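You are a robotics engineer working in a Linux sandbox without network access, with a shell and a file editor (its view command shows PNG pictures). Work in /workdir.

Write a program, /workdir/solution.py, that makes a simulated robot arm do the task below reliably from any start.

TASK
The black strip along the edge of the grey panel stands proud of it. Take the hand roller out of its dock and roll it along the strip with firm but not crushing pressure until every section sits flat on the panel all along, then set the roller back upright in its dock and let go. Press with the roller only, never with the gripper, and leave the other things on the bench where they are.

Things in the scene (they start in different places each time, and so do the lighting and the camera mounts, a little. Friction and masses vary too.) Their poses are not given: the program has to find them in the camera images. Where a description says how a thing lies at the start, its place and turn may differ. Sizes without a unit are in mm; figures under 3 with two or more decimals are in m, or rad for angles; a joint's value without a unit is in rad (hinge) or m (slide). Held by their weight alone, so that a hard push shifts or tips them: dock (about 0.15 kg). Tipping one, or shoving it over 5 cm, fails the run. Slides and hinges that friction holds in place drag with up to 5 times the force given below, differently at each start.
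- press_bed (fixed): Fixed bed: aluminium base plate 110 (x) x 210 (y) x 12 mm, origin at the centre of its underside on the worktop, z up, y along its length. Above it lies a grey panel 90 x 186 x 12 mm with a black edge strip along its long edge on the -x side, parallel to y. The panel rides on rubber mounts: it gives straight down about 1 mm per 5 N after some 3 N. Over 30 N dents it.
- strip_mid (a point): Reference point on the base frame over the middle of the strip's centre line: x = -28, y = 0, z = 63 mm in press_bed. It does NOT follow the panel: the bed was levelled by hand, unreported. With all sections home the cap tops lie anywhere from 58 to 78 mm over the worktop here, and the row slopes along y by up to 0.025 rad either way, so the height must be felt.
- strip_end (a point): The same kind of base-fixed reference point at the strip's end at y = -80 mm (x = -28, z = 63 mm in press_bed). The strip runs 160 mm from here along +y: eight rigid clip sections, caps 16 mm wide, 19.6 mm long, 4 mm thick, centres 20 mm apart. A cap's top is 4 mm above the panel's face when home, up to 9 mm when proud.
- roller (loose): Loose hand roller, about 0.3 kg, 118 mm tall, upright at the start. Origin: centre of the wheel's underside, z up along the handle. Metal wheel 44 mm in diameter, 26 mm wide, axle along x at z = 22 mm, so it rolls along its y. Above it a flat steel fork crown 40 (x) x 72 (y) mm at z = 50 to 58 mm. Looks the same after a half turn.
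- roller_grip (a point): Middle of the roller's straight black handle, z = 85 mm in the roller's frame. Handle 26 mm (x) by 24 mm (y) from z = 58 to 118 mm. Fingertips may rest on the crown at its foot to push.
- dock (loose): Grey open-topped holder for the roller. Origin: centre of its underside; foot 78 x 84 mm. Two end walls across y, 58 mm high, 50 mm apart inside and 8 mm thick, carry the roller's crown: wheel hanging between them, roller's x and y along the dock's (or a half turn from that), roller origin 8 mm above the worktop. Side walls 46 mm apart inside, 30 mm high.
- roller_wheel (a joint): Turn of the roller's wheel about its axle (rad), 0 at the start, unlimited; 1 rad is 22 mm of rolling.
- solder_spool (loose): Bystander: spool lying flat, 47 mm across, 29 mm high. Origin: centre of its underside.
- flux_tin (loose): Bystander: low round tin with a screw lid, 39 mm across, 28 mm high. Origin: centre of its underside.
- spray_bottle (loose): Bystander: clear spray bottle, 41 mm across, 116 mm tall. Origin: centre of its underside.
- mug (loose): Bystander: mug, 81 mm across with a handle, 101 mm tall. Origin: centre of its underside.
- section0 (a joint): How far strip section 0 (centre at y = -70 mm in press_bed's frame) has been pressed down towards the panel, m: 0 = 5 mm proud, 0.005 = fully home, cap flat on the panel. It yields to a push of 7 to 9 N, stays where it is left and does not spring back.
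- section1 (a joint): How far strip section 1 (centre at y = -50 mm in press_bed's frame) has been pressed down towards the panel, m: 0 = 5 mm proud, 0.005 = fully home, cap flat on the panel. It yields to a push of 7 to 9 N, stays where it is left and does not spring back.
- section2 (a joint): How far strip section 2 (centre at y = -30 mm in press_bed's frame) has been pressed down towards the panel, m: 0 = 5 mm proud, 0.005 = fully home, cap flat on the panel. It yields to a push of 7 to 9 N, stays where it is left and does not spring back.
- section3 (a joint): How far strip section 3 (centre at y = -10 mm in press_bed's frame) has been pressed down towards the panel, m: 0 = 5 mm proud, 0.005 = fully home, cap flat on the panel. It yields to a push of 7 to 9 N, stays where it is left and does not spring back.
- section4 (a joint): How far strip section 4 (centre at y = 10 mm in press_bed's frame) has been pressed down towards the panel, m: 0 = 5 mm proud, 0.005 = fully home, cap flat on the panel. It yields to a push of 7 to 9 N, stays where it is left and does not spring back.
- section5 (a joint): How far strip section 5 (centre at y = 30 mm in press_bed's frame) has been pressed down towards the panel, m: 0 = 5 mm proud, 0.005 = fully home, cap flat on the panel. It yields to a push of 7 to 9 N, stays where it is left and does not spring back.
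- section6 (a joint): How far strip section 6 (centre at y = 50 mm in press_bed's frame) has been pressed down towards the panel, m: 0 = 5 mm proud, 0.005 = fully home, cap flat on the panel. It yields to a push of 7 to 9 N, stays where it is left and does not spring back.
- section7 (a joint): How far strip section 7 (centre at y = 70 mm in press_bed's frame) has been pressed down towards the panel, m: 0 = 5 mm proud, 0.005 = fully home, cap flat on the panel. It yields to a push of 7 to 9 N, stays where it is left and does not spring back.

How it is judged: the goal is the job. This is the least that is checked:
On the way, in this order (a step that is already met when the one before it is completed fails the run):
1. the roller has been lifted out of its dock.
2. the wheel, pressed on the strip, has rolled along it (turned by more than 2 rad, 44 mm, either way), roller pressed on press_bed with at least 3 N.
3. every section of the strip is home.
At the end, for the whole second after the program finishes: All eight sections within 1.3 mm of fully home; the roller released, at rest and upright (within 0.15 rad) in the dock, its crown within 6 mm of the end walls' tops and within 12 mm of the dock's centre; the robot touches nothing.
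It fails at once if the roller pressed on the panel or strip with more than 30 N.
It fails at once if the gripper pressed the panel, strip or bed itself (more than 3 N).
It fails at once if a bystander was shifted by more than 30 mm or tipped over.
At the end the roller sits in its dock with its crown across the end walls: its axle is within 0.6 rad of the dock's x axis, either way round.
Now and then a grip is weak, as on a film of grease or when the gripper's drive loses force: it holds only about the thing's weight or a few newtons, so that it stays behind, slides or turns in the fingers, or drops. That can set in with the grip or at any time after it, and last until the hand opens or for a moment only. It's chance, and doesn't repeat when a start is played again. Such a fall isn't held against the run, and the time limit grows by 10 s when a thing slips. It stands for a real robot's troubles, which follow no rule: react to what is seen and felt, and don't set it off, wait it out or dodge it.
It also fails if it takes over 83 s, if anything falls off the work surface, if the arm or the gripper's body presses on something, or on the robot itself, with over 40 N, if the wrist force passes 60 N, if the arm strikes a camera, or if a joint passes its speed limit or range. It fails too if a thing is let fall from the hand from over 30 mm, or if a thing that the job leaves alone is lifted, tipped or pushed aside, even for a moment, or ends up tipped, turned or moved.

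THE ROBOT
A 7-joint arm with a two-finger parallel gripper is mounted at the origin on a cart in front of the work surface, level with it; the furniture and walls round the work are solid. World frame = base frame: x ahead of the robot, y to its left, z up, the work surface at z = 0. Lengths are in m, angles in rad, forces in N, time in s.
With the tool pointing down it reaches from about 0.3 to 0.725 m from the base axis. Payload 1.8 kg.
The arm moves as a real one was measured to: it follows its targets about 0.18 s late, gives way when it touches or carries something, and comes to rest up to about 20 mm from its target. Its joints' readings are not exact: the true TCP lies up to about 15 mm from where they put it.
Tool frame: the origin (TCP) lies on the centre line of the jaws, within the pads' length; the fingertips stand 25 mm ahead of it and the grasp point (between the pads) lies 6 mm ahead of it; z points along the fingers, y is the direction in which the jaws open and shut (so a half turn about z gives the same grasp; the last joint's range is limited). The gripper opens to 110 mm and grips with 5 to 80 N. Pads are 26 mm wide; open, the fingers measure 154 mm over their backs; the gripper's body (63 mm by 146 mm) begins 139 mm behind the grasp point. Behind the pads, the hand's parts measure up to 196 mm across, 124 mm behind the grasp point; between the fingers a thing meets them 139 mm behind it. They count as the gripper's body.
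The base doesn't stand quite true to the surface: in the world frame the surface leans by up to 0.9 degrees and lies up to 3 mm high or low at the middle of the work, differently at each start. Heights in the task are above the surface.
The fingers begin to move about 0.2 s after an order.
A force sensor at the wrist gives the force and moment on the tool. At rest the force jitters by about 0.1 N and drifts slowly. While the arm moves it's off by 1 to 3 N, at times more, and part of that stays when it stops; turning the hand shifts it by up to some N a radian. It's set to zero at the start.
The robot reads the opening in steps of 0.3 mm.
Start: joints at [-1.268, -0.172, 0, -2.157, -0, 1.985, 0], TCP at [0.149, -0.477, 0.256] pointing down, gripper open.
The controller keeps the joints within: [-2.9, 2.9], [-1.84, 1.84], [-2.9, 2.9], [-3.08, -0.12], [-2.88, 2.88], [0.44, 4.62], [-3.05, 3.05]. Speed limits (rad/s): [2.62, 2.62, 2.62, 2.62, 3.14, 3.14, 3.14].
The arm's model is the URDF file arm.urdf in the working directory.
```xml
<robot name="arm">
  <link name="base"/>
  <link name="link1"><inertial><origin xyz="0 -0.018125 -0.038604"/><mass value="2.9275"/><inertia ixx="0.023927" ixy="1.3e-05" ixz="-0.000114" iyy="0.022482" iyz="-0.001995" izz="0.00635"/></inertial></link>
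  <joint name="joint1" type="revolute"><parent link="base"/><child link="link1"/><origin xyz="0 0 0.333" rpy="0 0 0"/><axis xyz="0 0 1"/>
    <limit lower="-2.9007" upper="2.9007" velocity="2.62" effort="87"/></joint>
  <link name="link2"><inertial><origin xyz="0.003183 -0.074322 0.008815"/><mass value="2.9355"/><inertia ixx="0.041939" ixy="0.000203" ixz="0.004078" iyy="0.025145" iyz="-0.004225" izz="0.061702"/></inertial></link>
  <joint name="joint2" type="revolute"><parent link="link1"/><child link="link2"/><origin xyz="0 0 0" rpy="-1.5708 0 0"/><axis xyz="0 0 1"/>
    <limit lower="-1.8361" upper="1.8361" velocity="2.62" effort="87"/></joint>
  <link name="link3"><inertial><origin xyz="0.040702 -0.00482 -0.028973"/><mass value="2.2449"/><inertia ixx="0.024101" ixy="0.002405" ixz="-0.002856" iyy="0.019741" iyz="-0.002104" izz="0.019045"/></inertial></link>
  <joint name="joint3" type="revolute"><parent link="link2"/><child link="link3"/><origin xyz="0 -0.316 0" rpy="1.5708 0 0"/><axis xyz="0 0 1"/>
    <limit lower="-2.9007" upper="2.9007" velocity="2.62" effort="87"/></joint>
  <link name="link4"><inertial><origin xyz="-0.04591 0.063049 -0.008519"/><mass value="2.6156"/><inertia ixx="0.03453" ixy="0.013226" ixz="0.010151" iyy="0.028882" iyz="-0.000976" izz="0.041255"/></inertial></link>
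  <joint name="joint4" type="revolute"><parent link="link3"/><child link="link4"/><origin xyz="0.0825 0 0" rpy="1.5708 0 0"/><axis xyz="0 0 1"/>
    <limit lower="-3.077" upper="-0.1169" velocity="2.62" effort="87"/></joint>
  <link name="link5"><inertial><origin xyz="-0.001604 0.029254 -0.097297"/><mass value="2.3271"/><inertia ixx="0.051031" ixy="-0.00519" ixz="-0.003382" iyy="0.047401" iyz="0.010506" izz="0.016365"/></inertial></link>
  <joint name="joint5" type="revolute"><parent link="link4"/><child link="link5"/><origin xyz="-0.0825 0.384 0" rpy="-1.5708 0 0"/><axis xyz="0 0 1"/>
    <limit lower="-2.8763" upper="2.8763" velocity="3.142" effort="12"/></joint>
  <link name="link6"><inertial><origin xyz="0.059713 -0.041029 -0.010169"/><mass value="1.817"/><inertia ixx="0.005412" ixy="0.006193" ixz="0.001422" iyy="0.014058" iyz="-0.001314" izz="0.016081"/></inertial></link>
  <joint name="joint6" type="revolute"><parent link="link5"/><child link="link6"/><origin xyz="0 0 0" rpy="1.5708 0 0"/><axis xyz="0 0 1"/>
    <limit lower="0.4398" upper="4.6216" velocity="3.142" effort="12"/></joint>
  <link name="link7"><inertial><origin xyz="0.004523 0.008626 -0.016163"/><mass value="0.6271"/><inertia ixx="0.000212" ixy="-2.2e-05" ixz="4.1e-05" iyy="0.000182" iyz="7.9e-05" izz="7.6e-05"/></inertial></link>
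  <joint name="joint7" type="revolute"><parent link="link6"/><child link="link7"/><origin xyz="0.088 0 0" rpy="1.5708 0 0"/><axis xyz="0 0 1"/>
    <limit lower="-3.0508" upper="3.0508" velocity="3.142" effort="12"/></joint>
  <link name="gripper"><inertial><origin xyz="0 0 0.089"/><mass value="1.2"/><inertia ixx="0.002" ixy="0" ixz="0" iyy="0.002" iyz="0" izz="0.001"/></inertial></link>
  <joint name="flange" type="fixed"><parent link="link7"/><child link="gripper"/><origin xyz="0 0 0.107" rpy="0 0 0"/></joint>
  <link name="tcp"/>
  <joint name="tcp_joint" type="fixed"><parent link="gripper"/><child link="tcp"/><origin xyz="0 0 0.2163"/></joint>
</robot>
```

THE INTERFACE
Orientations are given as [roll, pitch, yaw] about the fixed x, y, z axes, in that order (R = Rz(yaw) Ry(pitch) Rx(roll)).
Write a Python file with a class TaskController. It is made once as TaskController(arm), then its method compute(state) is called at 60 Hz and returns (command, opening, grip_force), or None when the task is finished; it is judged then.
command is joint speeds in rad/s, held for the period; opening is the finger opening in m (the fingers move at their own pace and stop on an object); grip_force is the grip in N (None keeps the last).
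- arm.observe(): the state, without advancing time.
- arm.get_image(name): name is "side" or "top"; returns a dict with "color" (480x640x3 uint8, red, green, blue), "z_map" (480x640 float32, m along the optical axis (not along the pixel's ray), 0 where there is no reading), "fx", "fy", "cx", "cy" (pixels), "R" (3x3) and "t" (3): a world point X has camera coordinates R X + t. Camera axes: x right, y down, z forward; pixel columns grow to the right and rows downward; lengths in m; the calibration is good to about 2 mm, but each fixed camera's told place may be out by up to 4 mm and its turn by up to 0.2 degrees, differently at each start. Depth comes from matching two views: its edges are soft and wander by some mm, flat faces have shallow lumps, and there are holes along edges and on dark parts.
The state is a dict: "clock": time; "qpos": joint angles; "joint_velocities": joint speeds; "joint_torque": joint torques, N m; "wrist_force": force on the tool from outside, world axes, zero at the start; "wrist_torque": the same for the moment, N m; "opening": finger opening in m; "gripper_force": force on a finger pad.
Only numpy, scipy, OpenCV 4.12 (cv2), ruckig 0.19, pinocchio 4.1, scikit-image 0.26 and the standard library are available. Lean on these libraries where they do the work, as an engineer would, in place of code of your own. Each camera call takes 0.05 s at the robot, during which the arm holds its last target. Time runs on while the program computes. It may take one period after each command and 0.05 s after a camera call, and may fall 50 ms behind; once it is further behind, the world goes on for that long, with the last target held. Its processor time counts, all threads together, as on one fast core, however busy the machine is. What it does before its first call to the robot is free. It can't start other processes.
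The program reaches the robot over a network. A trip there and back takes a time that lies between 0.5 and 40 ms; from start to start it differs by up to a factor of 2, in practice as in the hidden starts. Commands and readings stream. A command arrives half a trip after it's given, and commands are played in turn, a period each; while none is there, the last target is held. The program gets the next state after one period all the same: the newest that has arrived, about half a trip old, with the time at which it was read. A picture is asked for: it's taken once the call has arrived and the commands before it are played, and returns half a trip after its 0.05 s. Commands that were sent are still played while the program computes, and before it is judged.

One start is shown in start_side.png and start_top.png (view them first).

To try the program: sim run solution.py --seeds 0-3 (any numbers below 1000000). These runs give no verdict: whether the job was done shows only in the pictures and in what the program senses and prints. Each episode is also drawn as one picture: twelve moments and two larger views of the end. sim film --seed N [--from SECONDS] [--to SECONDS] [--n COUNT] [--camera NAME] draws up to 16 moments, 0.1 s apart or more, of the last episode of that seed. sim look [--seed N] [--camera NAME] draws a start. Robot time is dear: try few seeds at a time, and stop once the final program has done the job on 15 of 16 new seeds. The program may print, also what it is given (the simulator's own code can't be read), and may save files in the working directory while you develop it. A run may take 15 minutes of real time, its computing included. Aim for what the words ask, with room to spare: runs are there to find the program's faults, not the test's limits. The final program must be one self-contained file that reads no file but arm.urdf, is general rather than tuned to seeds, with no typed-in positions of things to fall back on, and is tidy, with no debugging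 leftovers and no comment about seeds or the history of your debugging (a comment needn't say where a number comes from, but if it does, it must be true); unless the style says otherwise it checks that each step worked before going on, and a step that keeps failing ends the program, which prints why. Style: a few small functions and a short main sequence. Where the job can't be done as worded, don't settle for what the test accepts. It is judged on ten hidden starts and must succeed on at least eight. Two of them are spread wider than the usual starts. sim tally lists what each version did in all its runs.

View /workdir/start_side.png

View /workdir/start_top.png

```bash
cd /workdir; ls -la; sim --help; cat arm.urdf | head -5; nproc; python -V
```

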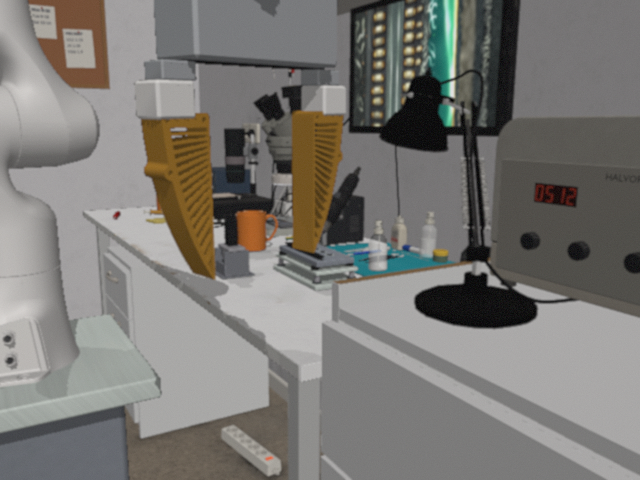

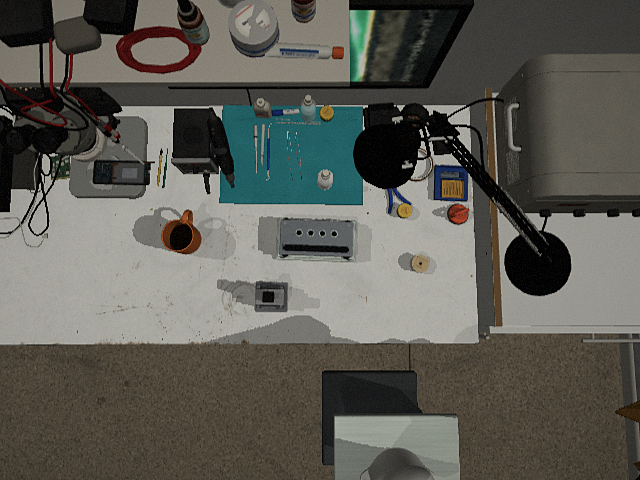

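```text
total 988
drwxr-xr-x  3 agent agent   4096 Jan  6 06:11 .
drwxr-xr-x 23 root  root    4096 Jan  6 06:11 ..
-rw-r--r--  1 agent agent   3548 Jan  1  1970 arm.urdf
drwxr-xr-x  2 agent agent   4096 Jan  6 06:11 pics
-rw-r--r--  1 agent agent 438393 Jan  1  1970 start_side.png
-rw-r--r--  1 agent agent 551001 Jan  1  1970 start_top.png
usage: sim [-h] {run,look,film,tally} ...

positional arguments:
  {run,look,film,tally}

options:
  -h, --help            show this help message and exit
<robot name="arm">
  <link name="base"/>
  <link name="link1"><inertial><origin xyz="0 -0.018125 -0.038604"/><mass value="2.9275"/><inertia ixx="0.023927" ixy="1.3e-05" ixz="-0.000114" iyy="0.022482" iyz="-0.001995" izz="0.00635"/></inertial></link>
  <joint name="joint1" type="revolute"><parent link="base"/><child link="link1"/><origin xyz="0 0 0.333" rpy="0 0 0"/><axis xyz="0 0 1"/>
    <limit lower="-2.9007" upper="2.9007" velocity="2.62" effort="87"/></joint>
4
Python 3.13.15
```

```bash
cd /workdir; sim run --help; sim look --help; sim film --help; sim tally; ls pics
mkdir -p dev; cat > dev/cap.py <<'E'
import numpy as np, pickle, time, os
class TaskController:
    def __init__(s, arm):
        s.arm=arm
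        d={'state':arm.observe()}
        for n in ('top','side'):
            d[n]=[arm.get_image(n) for i in range(4)]
        k=len([f for f in os.listdir('/workdir/dev') if f.startswith('cap_')])
        pickle.dump(d,open('/workdir/dev/cap_%d_%d.pkl'%(k,os.getpid()),'wb'))
        print(k,d['state'])
        for n in ('top','side'):
            i=d[n][0]; print(n,i['fx'],i['fy'],i['cx'],i['cy'],i['R'],-i['R'].T@i['t'])
    def compute(s,st): return None
E
sim run dev/cap.py --seeds 0-3; ls dev pics
```

```text
usage: sim run [-h] [--seeds SEEDS] [--film] program

positional arguments:
  program

options:
  -h, --help     show this help message and exit
  --seeds SEEDS
  --film
usage: sim look [-h] [--seed SEED] [--camera CAMERA]

options:
  -h, --help       show this help message and exit
  --seed SEED
  --camera CAMERA
usage: sim film [-h] [--seed SEED] [--from START] [--to STOP] [--n N]
                [--camera CAMERA]

options:
  -h, --help       show this help message and exit
  --seed SEED
  --from START
  --to STOP
  --n N
  --camera CAMERA
no runs yet
seed 0: ran (1.86 s, 0.15 s of it while the program computed)
  peaks (forces smoothed over 0.04 s; joint_speed as a share of its limit): {'wrist_N': 0.06, 'joint_speed': 0.0}
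  printed:
    0 {'clock': 0.0, 'qpos': array([-1.26801829e+00, -1.72785655e-01,  3.52565083e-05, -2.16012142e+00,
           -1.11881694e-07,  1.98507971e+00,  3.48416255e-05]), 'joint_velocities': array([-1.11071227e-03,  3.52313275e-05, -9.44311526e-04,  1.86908162e-04,
            3.38161434e-04,  1.77538707e-03,  9.46688873e-05]), 'joint_torque': array([ -0.10486677, -26.81080315,  -0.23229438,  25.50761488,
             0.75584725,   2.74100181,   0.04022667]), 'wrist_force': array([0., 0., 0.]), 'wrist_torque': array([-0.00363087, -0.00234858, -0.0054614 ]), 'gripper_force': 0.0, 'opening': 0.11046600000000001}
    top 534.203450308247 534.203450308247 312.4480540426692 231.85258036534674 [[ 0.00408159 -0.99997171 -0.00631876]
     [-0.99419099 -0.00337822 -0.1075772 ]
     [ 0.10755281  0.00672114 -0.99417665]] [0.46990184 0.22155909 1.39223281]
    side 593.0150960597235 593.0150960597235 311.27499576615463 243.3396425261927 [[ 0.85838388 -0.51234486 -0.02607432]
     [-0.11628416 -0.14481608 -0.9826018 ]
     [ 0.499655    0.84648157 -0.18388537]] [-0.05960903 -0.90950633  0.3299521 ]
seed 1: ran (1.81 s, 0.1 s of it while the program computed)
  peaks (forces smoothed over 0.04 s; joint_speed as a share of its limit): {'wrist_N': 0.07, 'joint_speed': 0.0}
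  printed:
    2 {'clock': 0.0, 'qpos': array([-1.26799599e+00, -1.72768992e-01,  4.23924165e-06, -2.16014679e+00,
            6.18890864e-06,  1.98513794e+00, -9.35517999e-06]), 'joint_velocities': array([-1.06382544e-03, -2.47592125e-05,  8.97579587e-04,  8.62701261e-04,
            5.39391999e-04,  1.01949618e-03,  4.79895443e-04]), 'joint_torque': array([  0.29101153, -26.9114938 ,   0.24725901,  25.5311247 ,
             0.82194156,   2.74258274,   0.03933091]), 'wrist_force': array([0., 0., 0.]), 'wrist_torque': array([ 0.00538937, -0.01233062,  0.00364814]), 'gripper_force': 0.0, 'opening': 0.11046600000000001}
    top 534.203450308247 534.203450308247 312.4480540426692 231.85258036534674 [[-0.01924221 -0.99978744  0.00740354]
     [-0.99730948  0.01866958 -0.07088903]
     [ 0.07073574 -0.00874768 -0.99745673]] [0.48901996 0.2228763  1.38789486]
    side 593.0150960597235 593.0150960597235 311.27499576615463 243.3396425261927 [[ 0.86318801 -0.50447405 -0.02030763]
     [-0.13292276 -0.18826809 -0.97308102]
     [ 0.48707084  0.84265121 -0.22956684]] [-0.03764322 -0.90121453  0.36819624]
seed 2: ran (1.87 s, 0.16 s of it while the program computed)
  peaks (forces smoothed over 0.04 s; joint_speed as a share of its limit): {'wrist_N': 0.04, 'joint_speed': 0.0}
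  printed:
    1 {'clock': 0.0, 'qpos': array([-1.26796588e+00, -1.72763395e-01,  1.84928251e-05, -2.16012226e+00,
           -1.81365744e-05,  1.98515593e+00,  5.70468831e-06]), 'joint_velocities': array([ 0.00080898,  0.00038429,  0.00067163, -0.00087256,  0.00040626,
            0.00027144,  0.00063413]), 'joint_torque': array([-1.97589484e-01, -2.67738530e+01, -3.89093747e-01,  2.55135730e+01,
            7.63678982e-01,  2.74790274e+00, -1.22178379e-02]), 'wrist_force': array([0., 0., 0.]), 'wrist_torque': array([ 0.00135729,  0.00708109, -0.00385663]), 'gripper_force': 0.0, 'opening': 0.11046600000000001}
    top 534.203450308247 534.203450308247 312.4480540426692 231.85258036534674 [[-0.02897701 -0.99945493 -0.01581691]
     [-0.99392602  0.03049014 -0.10574222]
     [ 0.10616684  0.01265675 -0.99426777]] [0.4525801  0.20046674 1.41210131]
    side 593.0150960597235 593.0150960597235 311.27499576615463 243.3396425261927 [[ 0.86676084 -0.49821673 -0.02248842]
     [-0.10938508 -0.14591922 -0.98323064]
     [ 0.48658046  0.85468571 -0.18097454]] [-0.03855676 -0.91140863  0.34017309]
seed 3: ran (1.87 s, 0.16 s of it while the program computed)
  peaks (forces smoothed over 0.04 s; joint_speed as a share of its limit): {'wrist_N': 0.07, 'joint_speed': 0.0}
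  printed:
    3 {'clock': 0.0, 'qpos': array([-1.26798758e+00, -1.72781592e-01, -7.56729826e-06, -2.16013720e+00,
            3.64100593e-05,  1.98512913e+00,  1.27234850e-05]), 'joint_velocities': array([ 1.59102583e-04,  1.05931544e-03, -5.26033394e-05, -3.35957858e-04,
            2.25006457e-05, -4.51297492e-04,  7.14833930e-06]), 'joint_torque': array([ -0.40610499, -27.02860018,  -0.66413027,  25.40556416,
             0.74221015,   2.74711566,   0.05035331]), 'wrist_force': array([0., 0., 0.]), 'wrist_torque': array([-0.00358686, -0.00498638, -0.00762504]), 'gripper_force': 0.0, 'opening': 0.11046600000000001}
    top 534.203450308247 534.203450308247 312.4480540426692 231.85258036534674 [[-0.01244772 -0.99987909 -0.00931953]
     [-0.99433192  0.01336178 -0.10547743]
     [ 0.1055892   0.00795375 -0.99437803]] [0.45085102 0.20854481 1.4040287 ]
    side 593.0150960597235 593.0150960597235 311.27499576615463 243.3396425261927 [[ 0.86455978 -0.50096575  0.03961951]
     [-0.0657107  -0.19086093 -0.97941524]
     [ 0.49821531  0.84415959 -0.19792949]] [-0.06511324 -0.91262146  0.33339017]
4 run
dev:
cap.py
cap_0_947.pkl
cap_1_953.pkl
cap_2_949.pkl
cap_3_951.pkl

pics:
```

```bash
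cd /workdir; cat > dev/v.py <<'E'
import pickle,glob,numpy as np,cv2
def cloud(i,z=None):
    z=i['z_map'] if z is None else z
    v,u=np.mgrid[:480,:640]
    P=np.stack([(u-i['cx'])/i['fx']*z,(v-i['cy'])/i['fy']*z,z],-1)
    return (P-i['t'])@i['R']
if __name__=='__main__':
  rows=[]
  for f in sorted(glob.glob('dev/cap_*')):
    d=pickle.load(open(f,'rb'))
    i=d['top'][0]; P=cloud(i)
    c=np.mean([k['color'] for k in d['top']],0).astype(np.uint8)[:,:,::-1]
    h=cv2.applyColorMap(np.clip((P[...,2]+.01)/.14*255,0,255).astype(np.uint8),cv2.COLORMAP_TURBO); h[i['z_map']==0]=0
    zs=np.array([k['z_map'] for k in d['top']]); ok=(zs>0).all(0)
    print(np.median(zs.std(0)[ok]))
    s=np.s_[170:350,170:450]
    rows.append(cv2.resize(np.hstack([c[s],h[s]]),None,fx=3,fy=3,interpolation=cv2.INTER_NEAREST))
  cv2.imwrite('dev/a.png',np.vstack(rows[:2]));cv2.imwrite('dev/b.png',np.vstack(rows[2:4]))
E
python dev/v.py; ls . pics
```

View /workdir/dev/a.png

View /workdir/dev/b.png

```text
0.0025797966
0.0026682268
0.0026205645
0.0026634533
.:
arm.urdf
dev
pics
start_side.png
start_top.png

pics:
```

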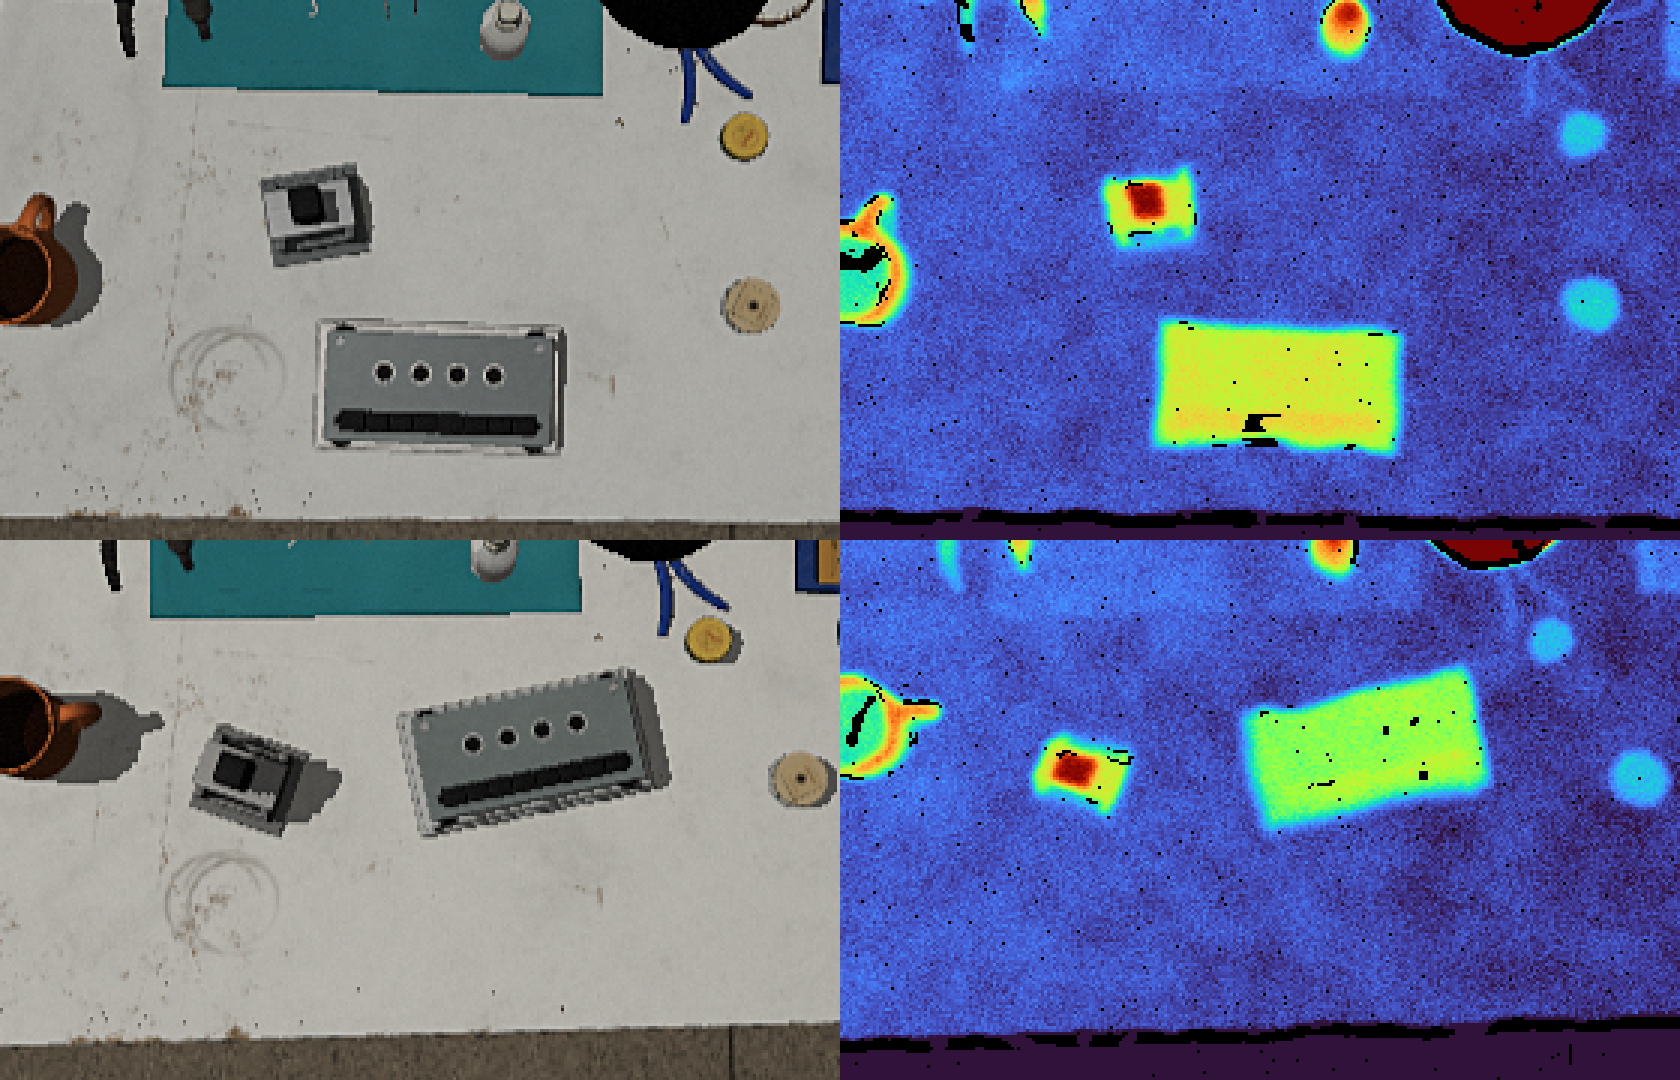

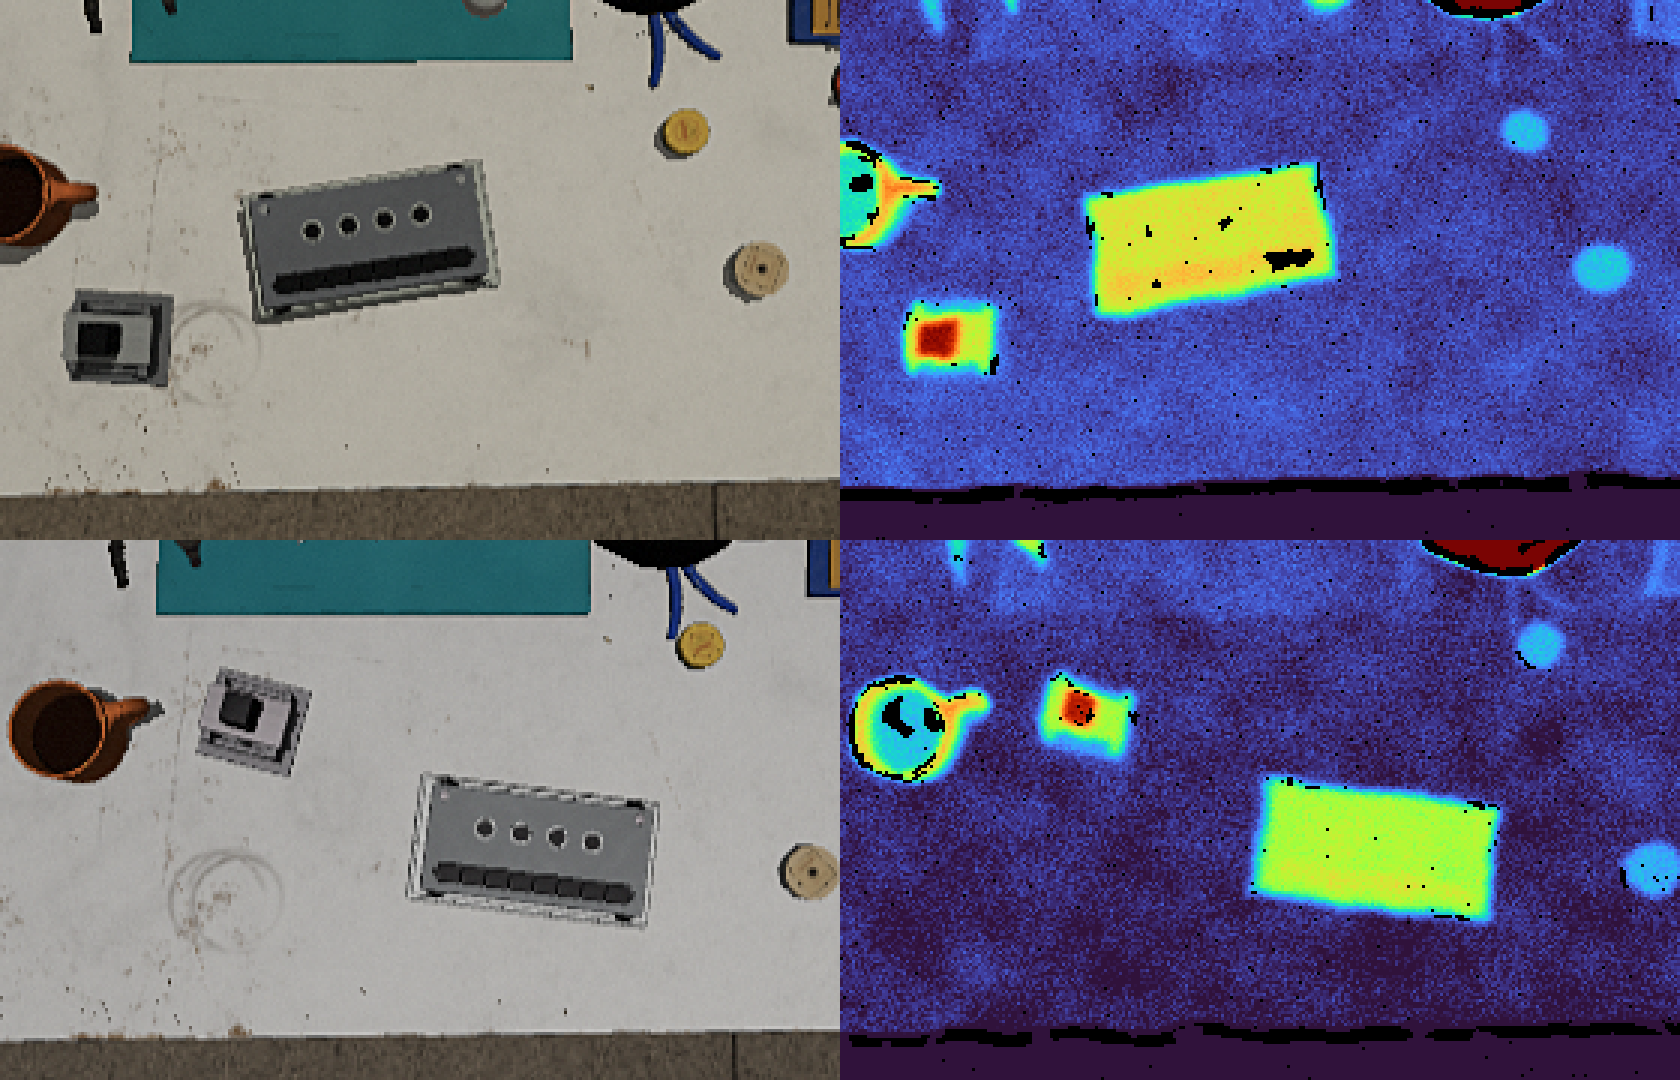

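```bash
cd /workdir; cat > dev/v2.py <<'E'
from v import *
rows=[]
for f in sorted(glob.glob('dev/cap_*')):
    d=pickle.load(open(f,'rb'))
    i=d['side'][0]; P=cloud(i)
    c=np.mean([k['color'] for k in d['side']],0).astype(np.uint8)[:,:,::-1]
    s=np.s_[170:330,170:450]
    rows.append(cv2.resize(c[s],None,fx=3,fy=3,interpolation=cv2.INTER_CUBIC))
cv2.imwrite('dev/a.png',np.vstack([np.hstack(rows[:2]),np.hstack(rows[2:])]))
E
python dev/v2.py; sim look --seed 0 --camera foo; sim look --seed 5; sim film --seed 0; ls -R pics
```

View /workdir/dev/a.png

```text
picture: /workdir/pics/look_2.png
picture: /workdir/pics/part_0_0.png
pics:
look_2.png
part_0_0.png
refused: cameras: side, top
```

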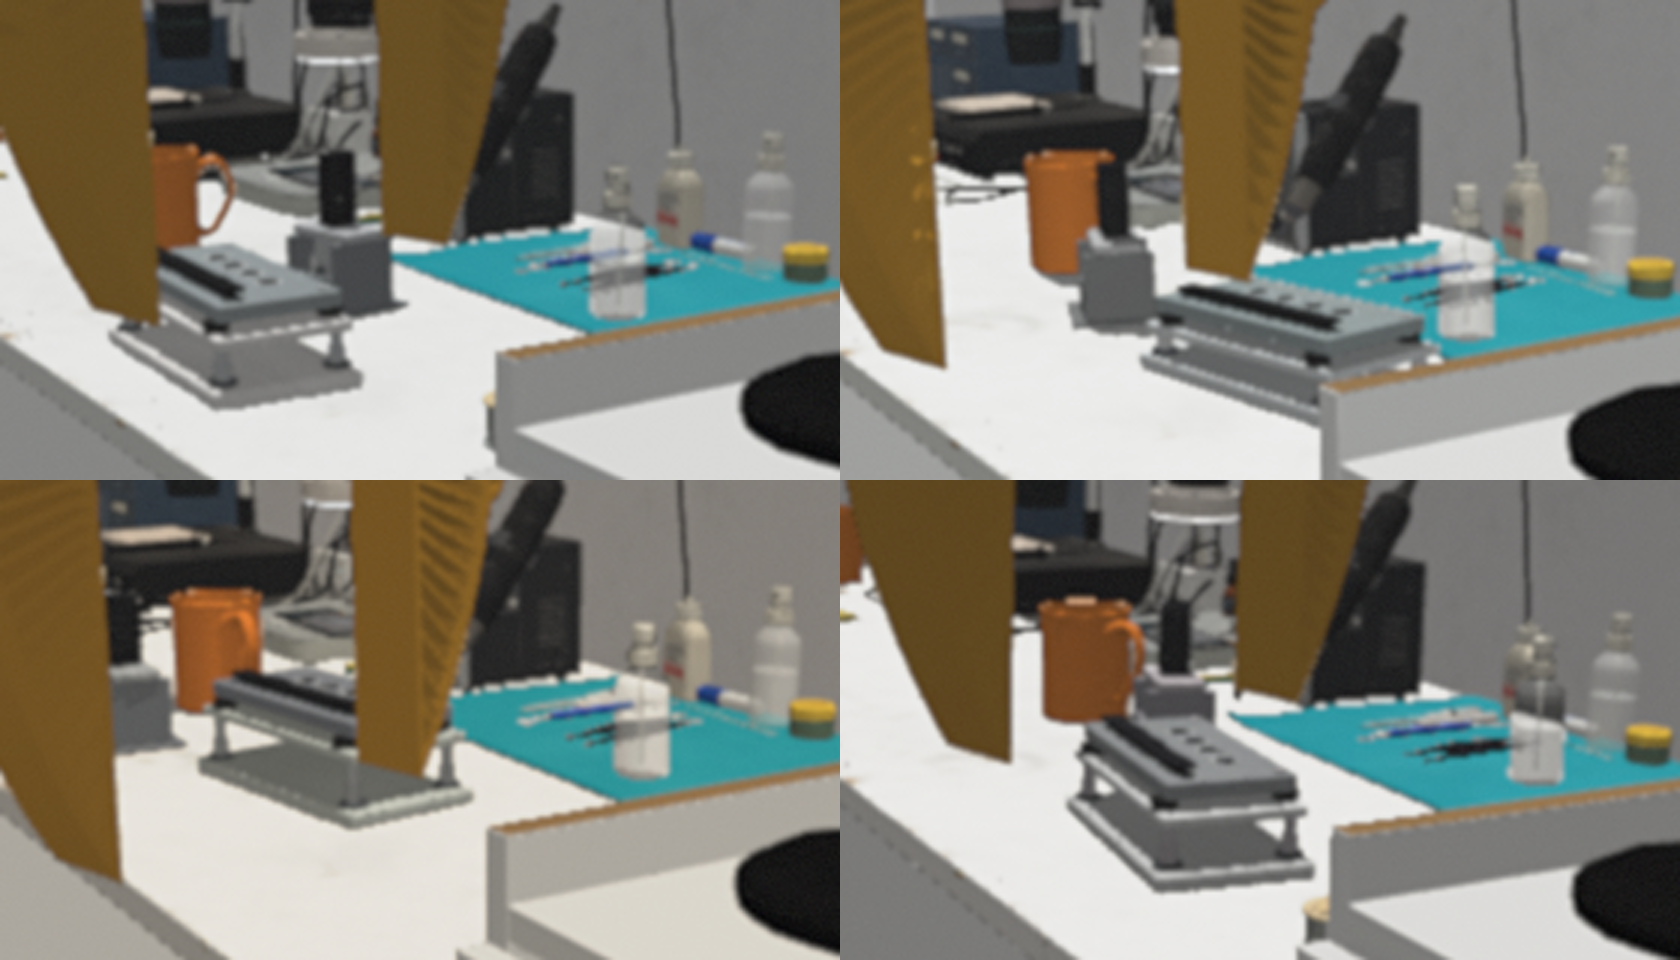

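View /workdir/pics/look_2.png

View /workdir/pics/part_0_0.png

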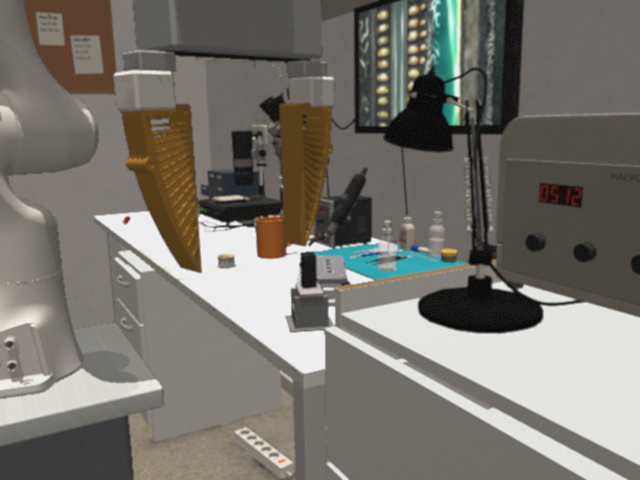

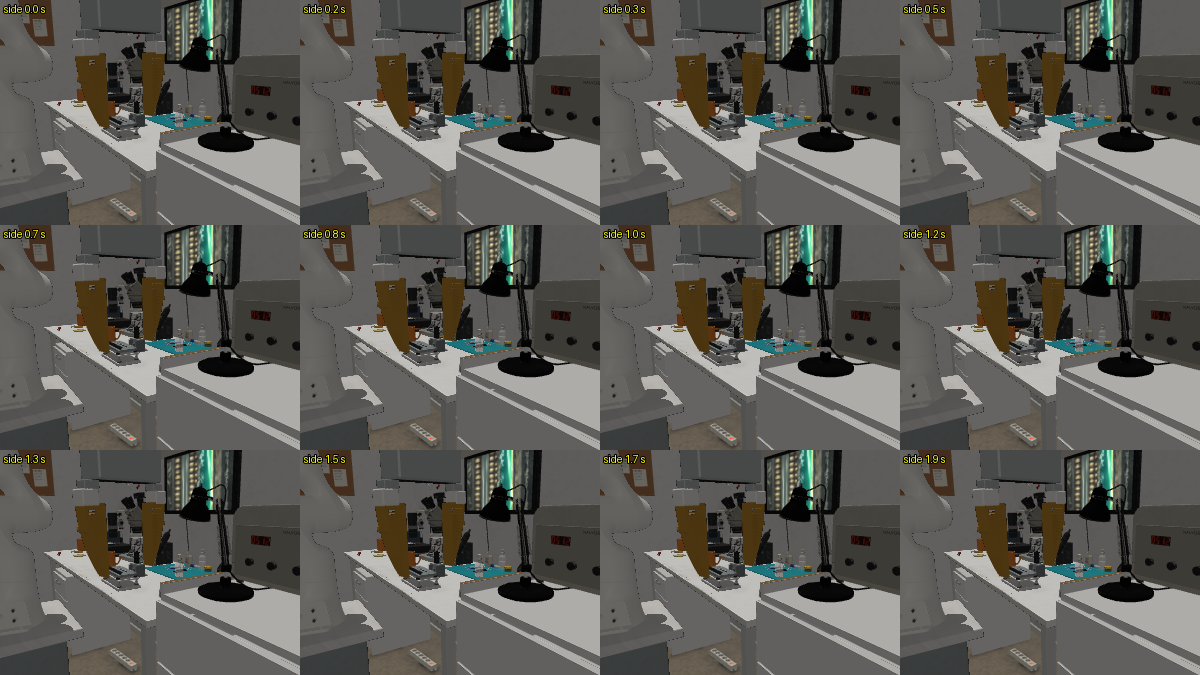

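```bash
cd /workdir; for s in 4 5 6 7 8 9 10 11 12 13 14 15; do sim look --seed $s --camera top; done > dev/looks.txt; cat > dev/v3.py <<'E'
from v import *
fs=[l.split()[-1] for l in open('dev/looks.txt')]
ims=[cv2.resize(cv2.imread(f)[100:360,100:520],None,fx=1.3,fy=1.3) for f in fs]
cv2.imwrite('dev/a.png',np.vstack([np.hstack(ims[i:i+3]) for i in range(0,12,3)]))
d=pickle.load(open(sorted(glob.glob('dev/cap_*'))[0],'rb'))
H=np.full((500,800),-1.)
for n in ('top','side'):
  i=d[n][0];P=cloud(i)[i['z_map']>0]
  r=((1.0-P[:,0])/.002).astype(int);c=((0.8-P[:,1])/.002).astype(int);ok=(r>=0)&(r<500)&(c>=0)&(c<800)
  np.maximum.at(H,(r[ok],c[ok]),P[ok,2])
H=cv2.dilate(H,np.ones((2,2)))
h=cv2.applyColorMap(np.clip((H+.05)/.6*255,0,255).astype(np.uint8),cv2.COLORMAP_TURBO);h=cv2.resize(h,None,fx=2,fy=2)
for x in range(0,10): cv2.line(h,(0,x*100),(1600,x*100),(255,255,255),1);cv2.putText(h,'%.1f'%(1-x/10),(0,x*100),0,.5,(255,255,255))
for x in range(0,16): cv2.line(h,(x*100,0),(x*100,1000),(255,255,255),1);cv2.putText(h,'%.1f'%(.8-x/10),(x*100,990),0,.5,(255,255,255))
cv2.imwrite('dev/b.png',h)
i=d['top'][0];P=cloud(i)
print(P[150,385],P[170,385],P[260,540],P[300,560],P[180,470],P[250,495])
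E
python dev/v3.py
```

View /workdir/dev/a.png

View /workdir/dev/b.png

```text
[0.74381416 0.08633788 0.36306446] [0.7082913  0.08411549 0.34287663] [ 0.54313167 -0.3181509   0.10213653] [ 0.44739315 -0.37032538  0.08334465] [ 0.75798625 -0.18247515  0.00892235] [ 0.57049979 -0.22688769  0.05404323]
```

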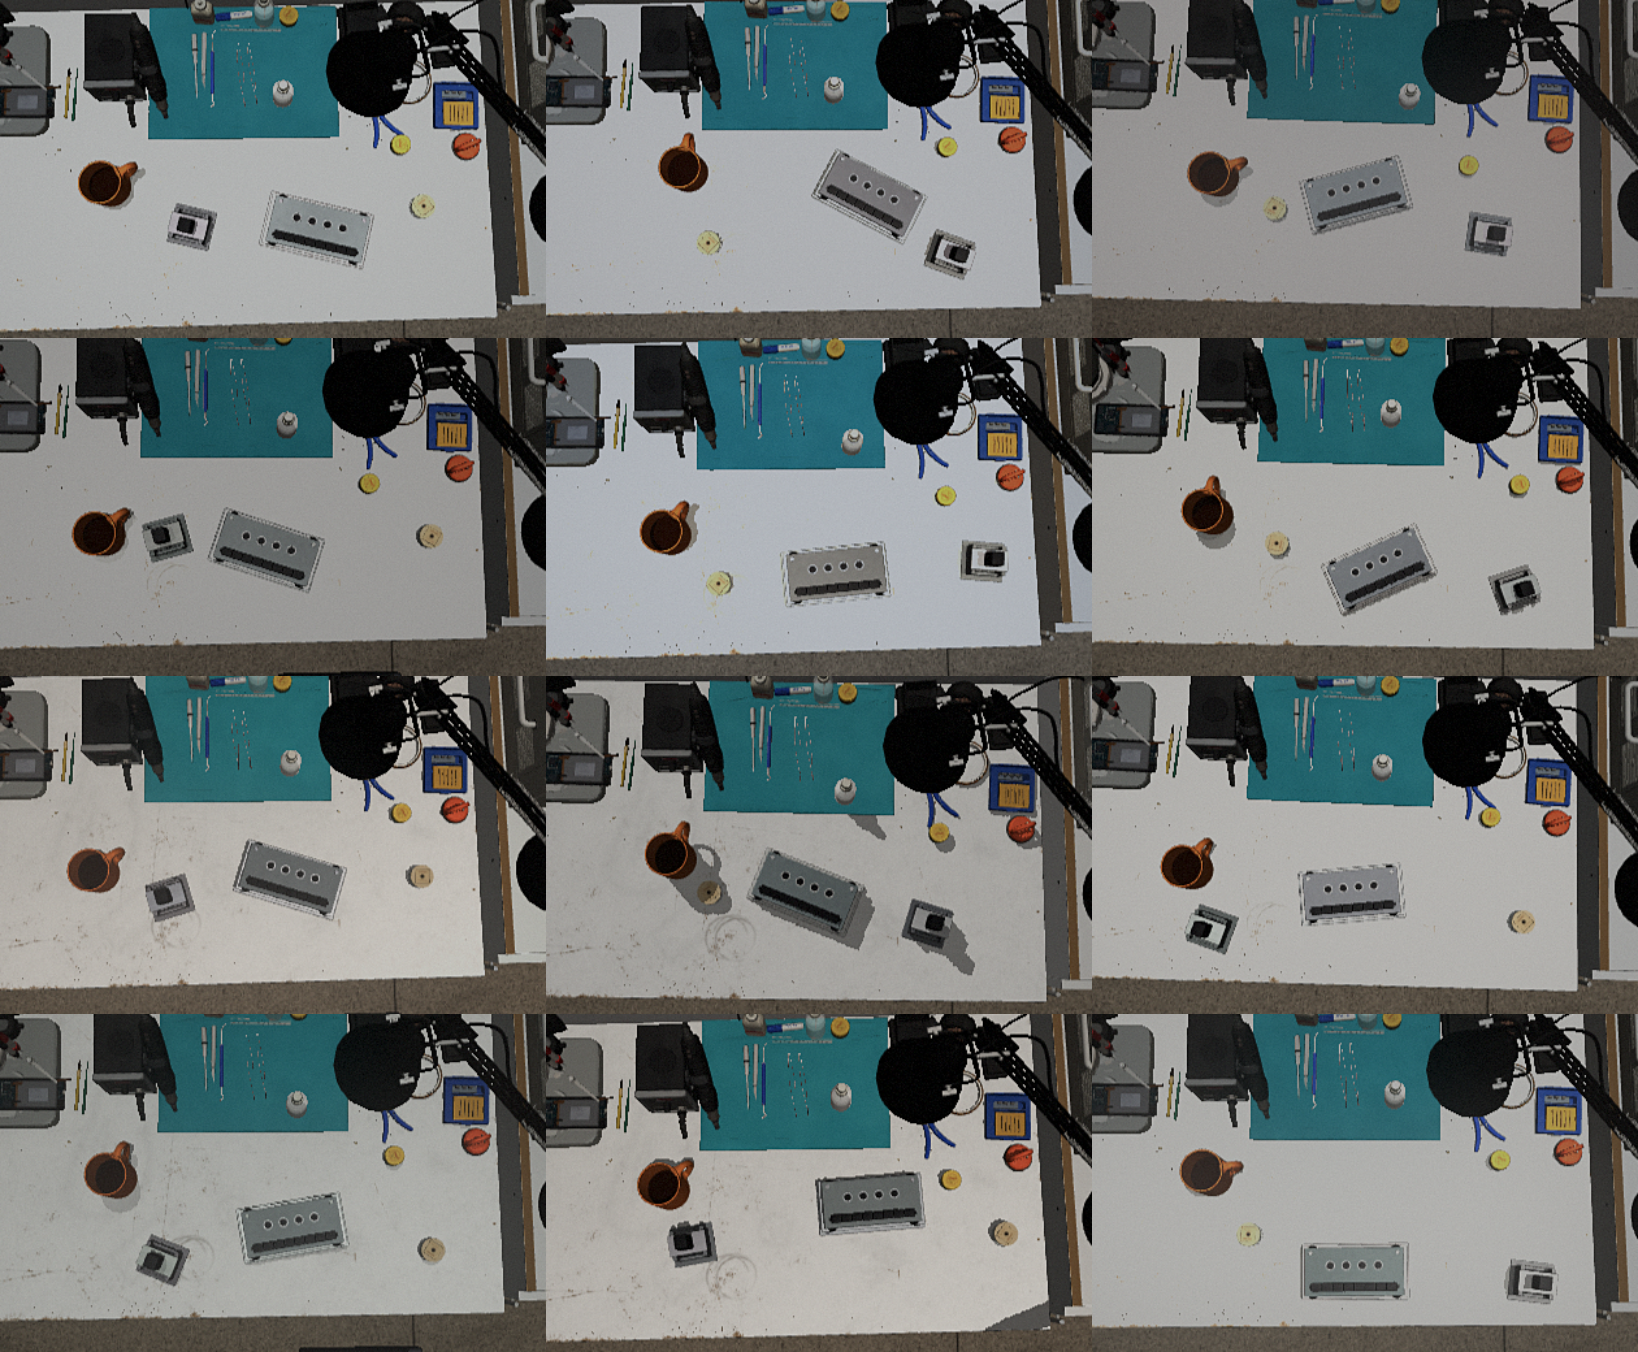

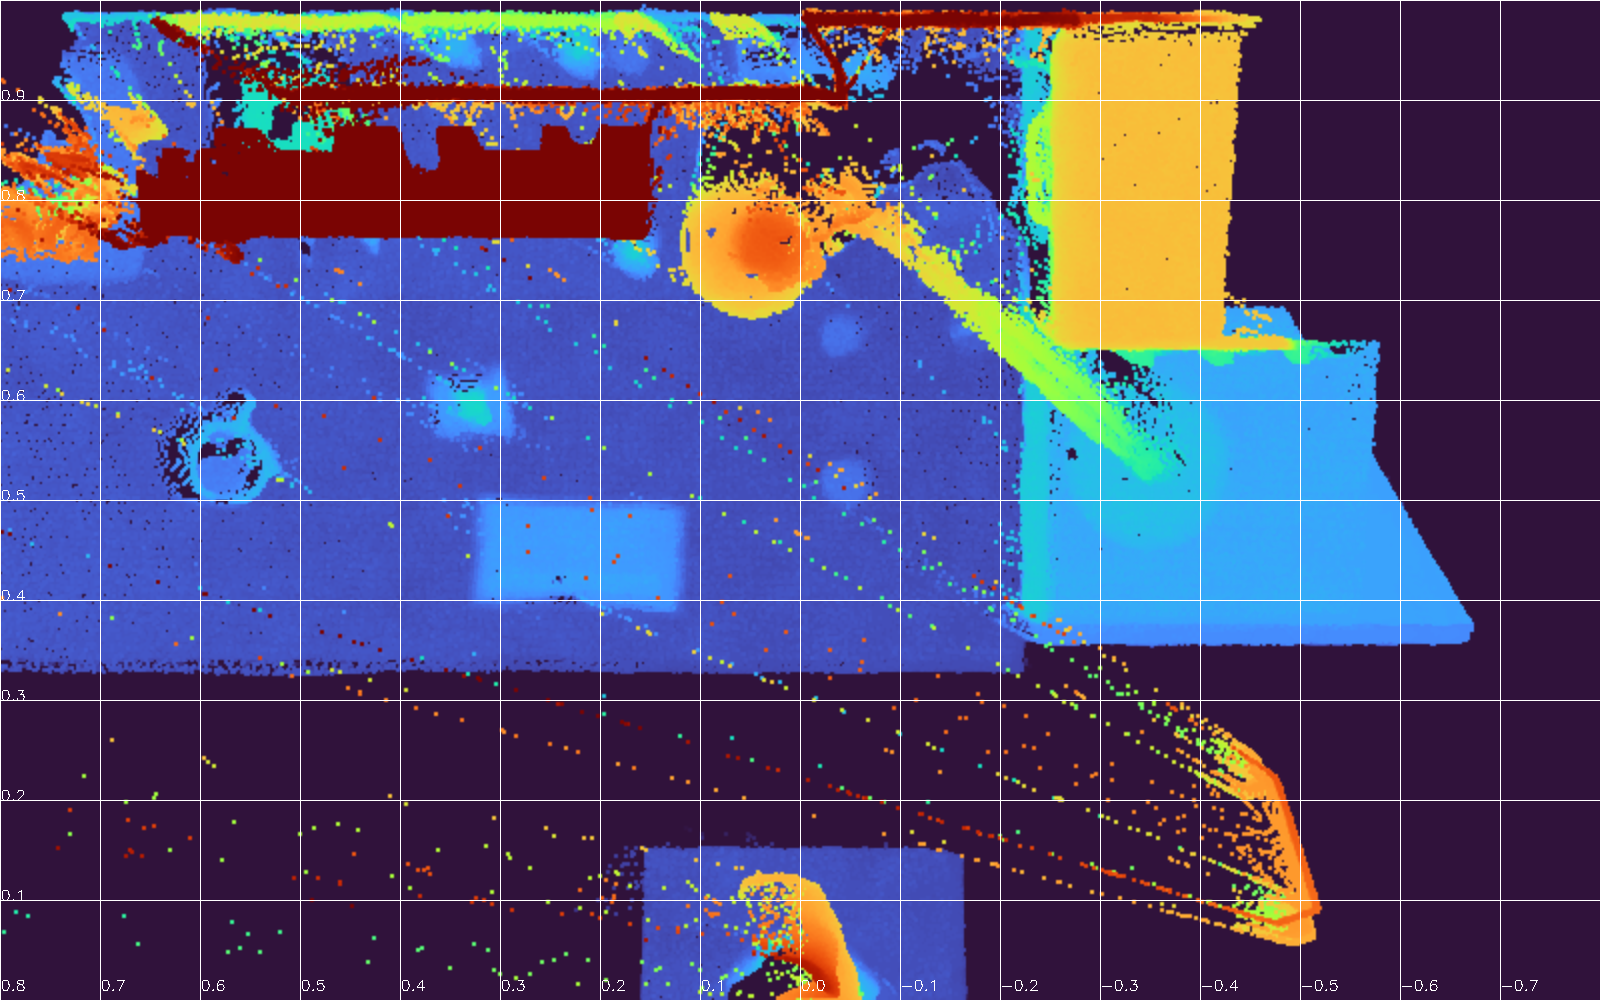

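```bash
cd /workdir; cat > dev/perc.py <<'E'
import cv2
import numpy as np
from scipy import ndimage, optimize

class Failure(Exception): pass

def axes(yaw):
    c, s = np.cos(yaw), np.sin(yaw)
    return np.array([[c, -s, 0], [s, c, 0], [0, 0, 1]])

def half_turn(angle):
    return (angle + np.pi / 2) % np.pi - np.pi / 2

class View:
    """Several frames of one camera, averaged."""
    def __init__(self, frames):
        f = frames[0]
        self.R, self.eye = f["R"], -f["R"].T @ f["t"]
        self.focal, self.centre = np.array([f["fx"], f["fy"]]), np.array([f["cx"], f["cy"]])
        self.rgb = np.mean([k["color"] for k in frames], 0, dtype=np.float32)
        self.grey = self.rgb.mean(2)
        depths = np.array([k["z_map"] for k in frames])
        count = (depths > 0).sum(0)
        self.depth = np.where(count > 0, depths.sum(0) / np.maximum(count, 1), np.nan)
        v, u = np.indices(self.depth.shape)
        self.rays = np.dstack([(u - f["cx"]) / f["fx"], (v - f["cy"]) / f["fy"], np.ones(u.shape)]) @ self.R
        self.points = self.eye + self.rays * self.depth[..., None]

    def project(self, points):
        p = (points - self.eye) @ self.R.T
        return p[..., :2] / p[..., 2:] * self.focal + self.centre

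    def sample(self, image, points):
        uv = self.project(points)
        return ndimage.map_coordinates(image, [uv[..., 1], uv[..., 0]], order=1, mode="nearest")

    def at_level(self, mask, z):
        rays = self.rays[mask]
        return self.eye + rays * ((z - self.eye[2]) / rays[:, 2:])

def worktop(top):
    """Plane z = a x + b y + c of the worktop, and every pixel's height over it (nan out of reach)."""
    p = top.points
    near = (np.hypot(p[..., 0], p[..., 1]) < 0.82) & (p[..., 0] > 0.25)
    flat = p[near & (abs(p[..., 2]) < 0.02)][::7]
    A, keep = np.c_[flat[:, :2], np.ones(len(flat))], slice(None)
    for band in (0.01, 0.006, 0.004, 0.004):
        plane = np.linalg.lstsq(A[keep], flat[keep, 2], rcond=None)[0]
        keep = abs(A @ plane - flat[:, 2]) < band
    height = p[..., 2] - p[..., :2] @ plane[:2] - plane[2]
    nearest = ndimage.distance_transform_edt(np.isnan(height), return_distances=False, return_indices=True)
    return plane, np.where(near, height, np.where(np.isnan(height), height, 0))[tuple(nearest)]

def blobs(mask, kernel):
    labels, n = ndimage.label(cv2.morphologyEx(mask.astype(np.uint8), cv2.MORPH_OPEN, np.ones((kernel, kernel))))
    sizes = np.bincount(labels.ravel())
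    return [labels == i for i in range(1, n + 1) if sizes[i] >= 40]

def find_strip(top, plane, height):
    level = (height > 0.045) & (height < 0.1)
    white = np.median(top.grey[abs(height) < 0.004])
    ...
E
cat > dev/t.py <<'E'
from perc import *
import pickle,glob
for f in sorted(glob.glob('dev/cap_*')):
    d=pickle.load(open(f,'rb')); top=View(d['top']); pl,h=worktop(top); print(pl)
    m=(h>0.115)&(h<0.135); 
    lab,n=ndimage.label(m)
    for i in range(1,n+1):
        b=lab==i
        if b.sum()>25: print(b.sum(),np.nanmean(top.points[b],0).round(3),np.median(top.grey[b]),np.median(h[b]).round(3))
    if f.endswith('cap_0_947.pkl'):
        np.set_printoptions(linewidth=250)
        print(top.grey[222:260,254:296].astype(int)); print(top.grey[298:322,274:300].astype(int))
E
python dev/t.py
```

```text
[ 0.00269375  0.0083902  -0.00168953]
51 [ 0.773 -0.233  0.119] 63.5 0.119
54 [ 0.754 -0.254  0.125] 48.416668 0.127
746 [ 0.532 -0.232  0.116] 64.0 0.118
27 [ 0.659 -0.4    0.121] 27.75 0.125
68 [0.596 0.328 0.125] 20.25 0.124
73 [ 0.53  -0.342  0.121] 2.5833333 0.123
[[168 166 167 ... 170 168 168]
 [167 165 167 ... 169 169 168]
 [165 168 168 ... 169 168 172]
 ...
 [165 169 164 ... 162 163 165]
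 [167 163 165 ... 161 161 166]
 [167 166 167 ... 161 164 166]]
[[167 149 181 186 119 107 106 108 107 110 109 110 110 110 109 107 105 106 106 110 110 104 116 118 130 108]
 [169 156 183 182 100 110 105 108 107 109 109 106 107 106 109 105 105 105 105 106 109 106 108 106 107 104]
 [170 162 184 184  89 107 105 107 105 108 107 107 108 105 110 107 105 108 108 107 106 107 104 106 106 106]
 [145 144 180 189  91 105 108 104 106 108 108 106 108 106 109 105 108 107 106 106 105 109 106 105 105 105]
 [129 124 180 188  95 103 107 108 110 112 109 111 111 106 105 105 107 106 108 107 107 107 108 108 106 104]
 [129 124 190 192 102 106 107 107 111 110 108 111 110 108 104 107 108 109 109 107 108 107 106 107 107 108]
 [130 125 192 192 100 105 105 107 109 111 108 107 108 109 110 110 110 108 110 109 107 106 106 106 108 108]
 [131 128 187 188  90 109 107 107 110 112 115 115 117 114 118 114 115 116 113 113 110 108 107 108 110 110]
 [130 131 193 190  84 109 108 108 110  91  57  62  66  65  66  66  64  73  96  64 118 117 113 116 116 118]
 [135 149 193 190  92 107 109 115 116  46   9  13  18  19  19  21  22  21  45  14  65  61  62  64  63  60]
 [124 135 196 190  93 107 113  94  69  11  17  24  20  21  20  21  23   1  20  16  16  13  11  11  12   0]
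 [120 125 196 193  98 104 111  65  19   8  20  20  19  22  25  19  24   1  24  23  21  17  19  19  17   3]
 [123 130 196 192 100 104 109  55   5  12  24  20  20  23  22  24  25   5  26  26  20  23  24  21  18   0]
 [127 133 196 189  90 103 109  69  70  29  17  19  20  20  17  20  24   2  22  23  21  21  20  21  20   2]
 [129 140 200 158  86 105 109 103 106  13  14  16  17  17  21  14  20   5  19  17  18  20  20  18  17   6]
 [117 140 207 140  95 108 110 112 114  56  60  63  63  62  17  17  10  18  36   8  10  10  17   6   8   0]
 [115 136 207 141  99 106 113 112 111 100 104 105 104 103  90  89  86  92  97  92  92  92  94  91  94  90]
 [124 143 197 136  99 110 119 114 117 117 116 117 113 111 110 108 109 110 110 109 111 109 113 111 109 109]
 [126 146 192 176 111  90  66  76  78  80  80  81  72  87  88  89  93  93  99 101  88  94  95  97  98  98]
 [133 160 186 188 171 168 116   5  17  22  23  17  37 181 178 175 180 178 169 169 168 126 126 130 130 132]
 [142 172 148 150 158 163 146 108  19   0  29  65 115 168 166 166 175 161 157 160 165 149 146 148 150 150]
 [163 145 130 105 108 122 130 129 106 106  91 107 124 123 125 108 115 106 129 134 136 143 145 146 151 153]
 [168 158 160 149 149 158 157 161 164 166 159 157 157 157 159 152 151 154 156 161 157 159 160 165 164 163]
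 [171 169 170 173 171 171 174 173 172 174 174 173 173 172 172 174 171 170 172 171 170 168 170 169 173 167]]
[ 0.00697318  0.01211838 -0.00501479]
65 [ 0.771 -0.232  0.117] 64.916664 0.119
63 [ 0.752 -0.252  0.123] 48.166668 0.125
585 [ 0.528 -0.232  0.114] 65.416664 0.117
98 [ 0.535 -0.339  0.119] 3.0416665 0.124
67 [0.56  0.375 0.126] 24.416666 0.123
[-0.00685277  0.00270469  0.00306582]
83 [ 0.753 -0.247  0.123] 31.25 0.126
39 [ 0.763 -0.224  0.118] 64.75 0.118
707 [ 0.526 -0.226  0.117] 64.166664 0.118
72 [ 0.53  -0.331  0.123] 2.1666665 0.124
84 [0.466 0.474 0.125] 11.75 0.124
[ 0.01609969  0.00135213 -0.0143168 ]
82 [ 0.767 -0.235  0.117] 62.833332 0.117
68 [ 0.75  -0.258  0.122] 34.041664 0.125
667 [ 0.525 -0.237  0.112] 64.5 0.118
27 [ 0.656 -0.332  0.122] 27.25 0.124
67 [0.605 0.373 0.118] 37.5 0.123
131 [ 0.538 -0.357  0.118] 3.4166667 0.123
```

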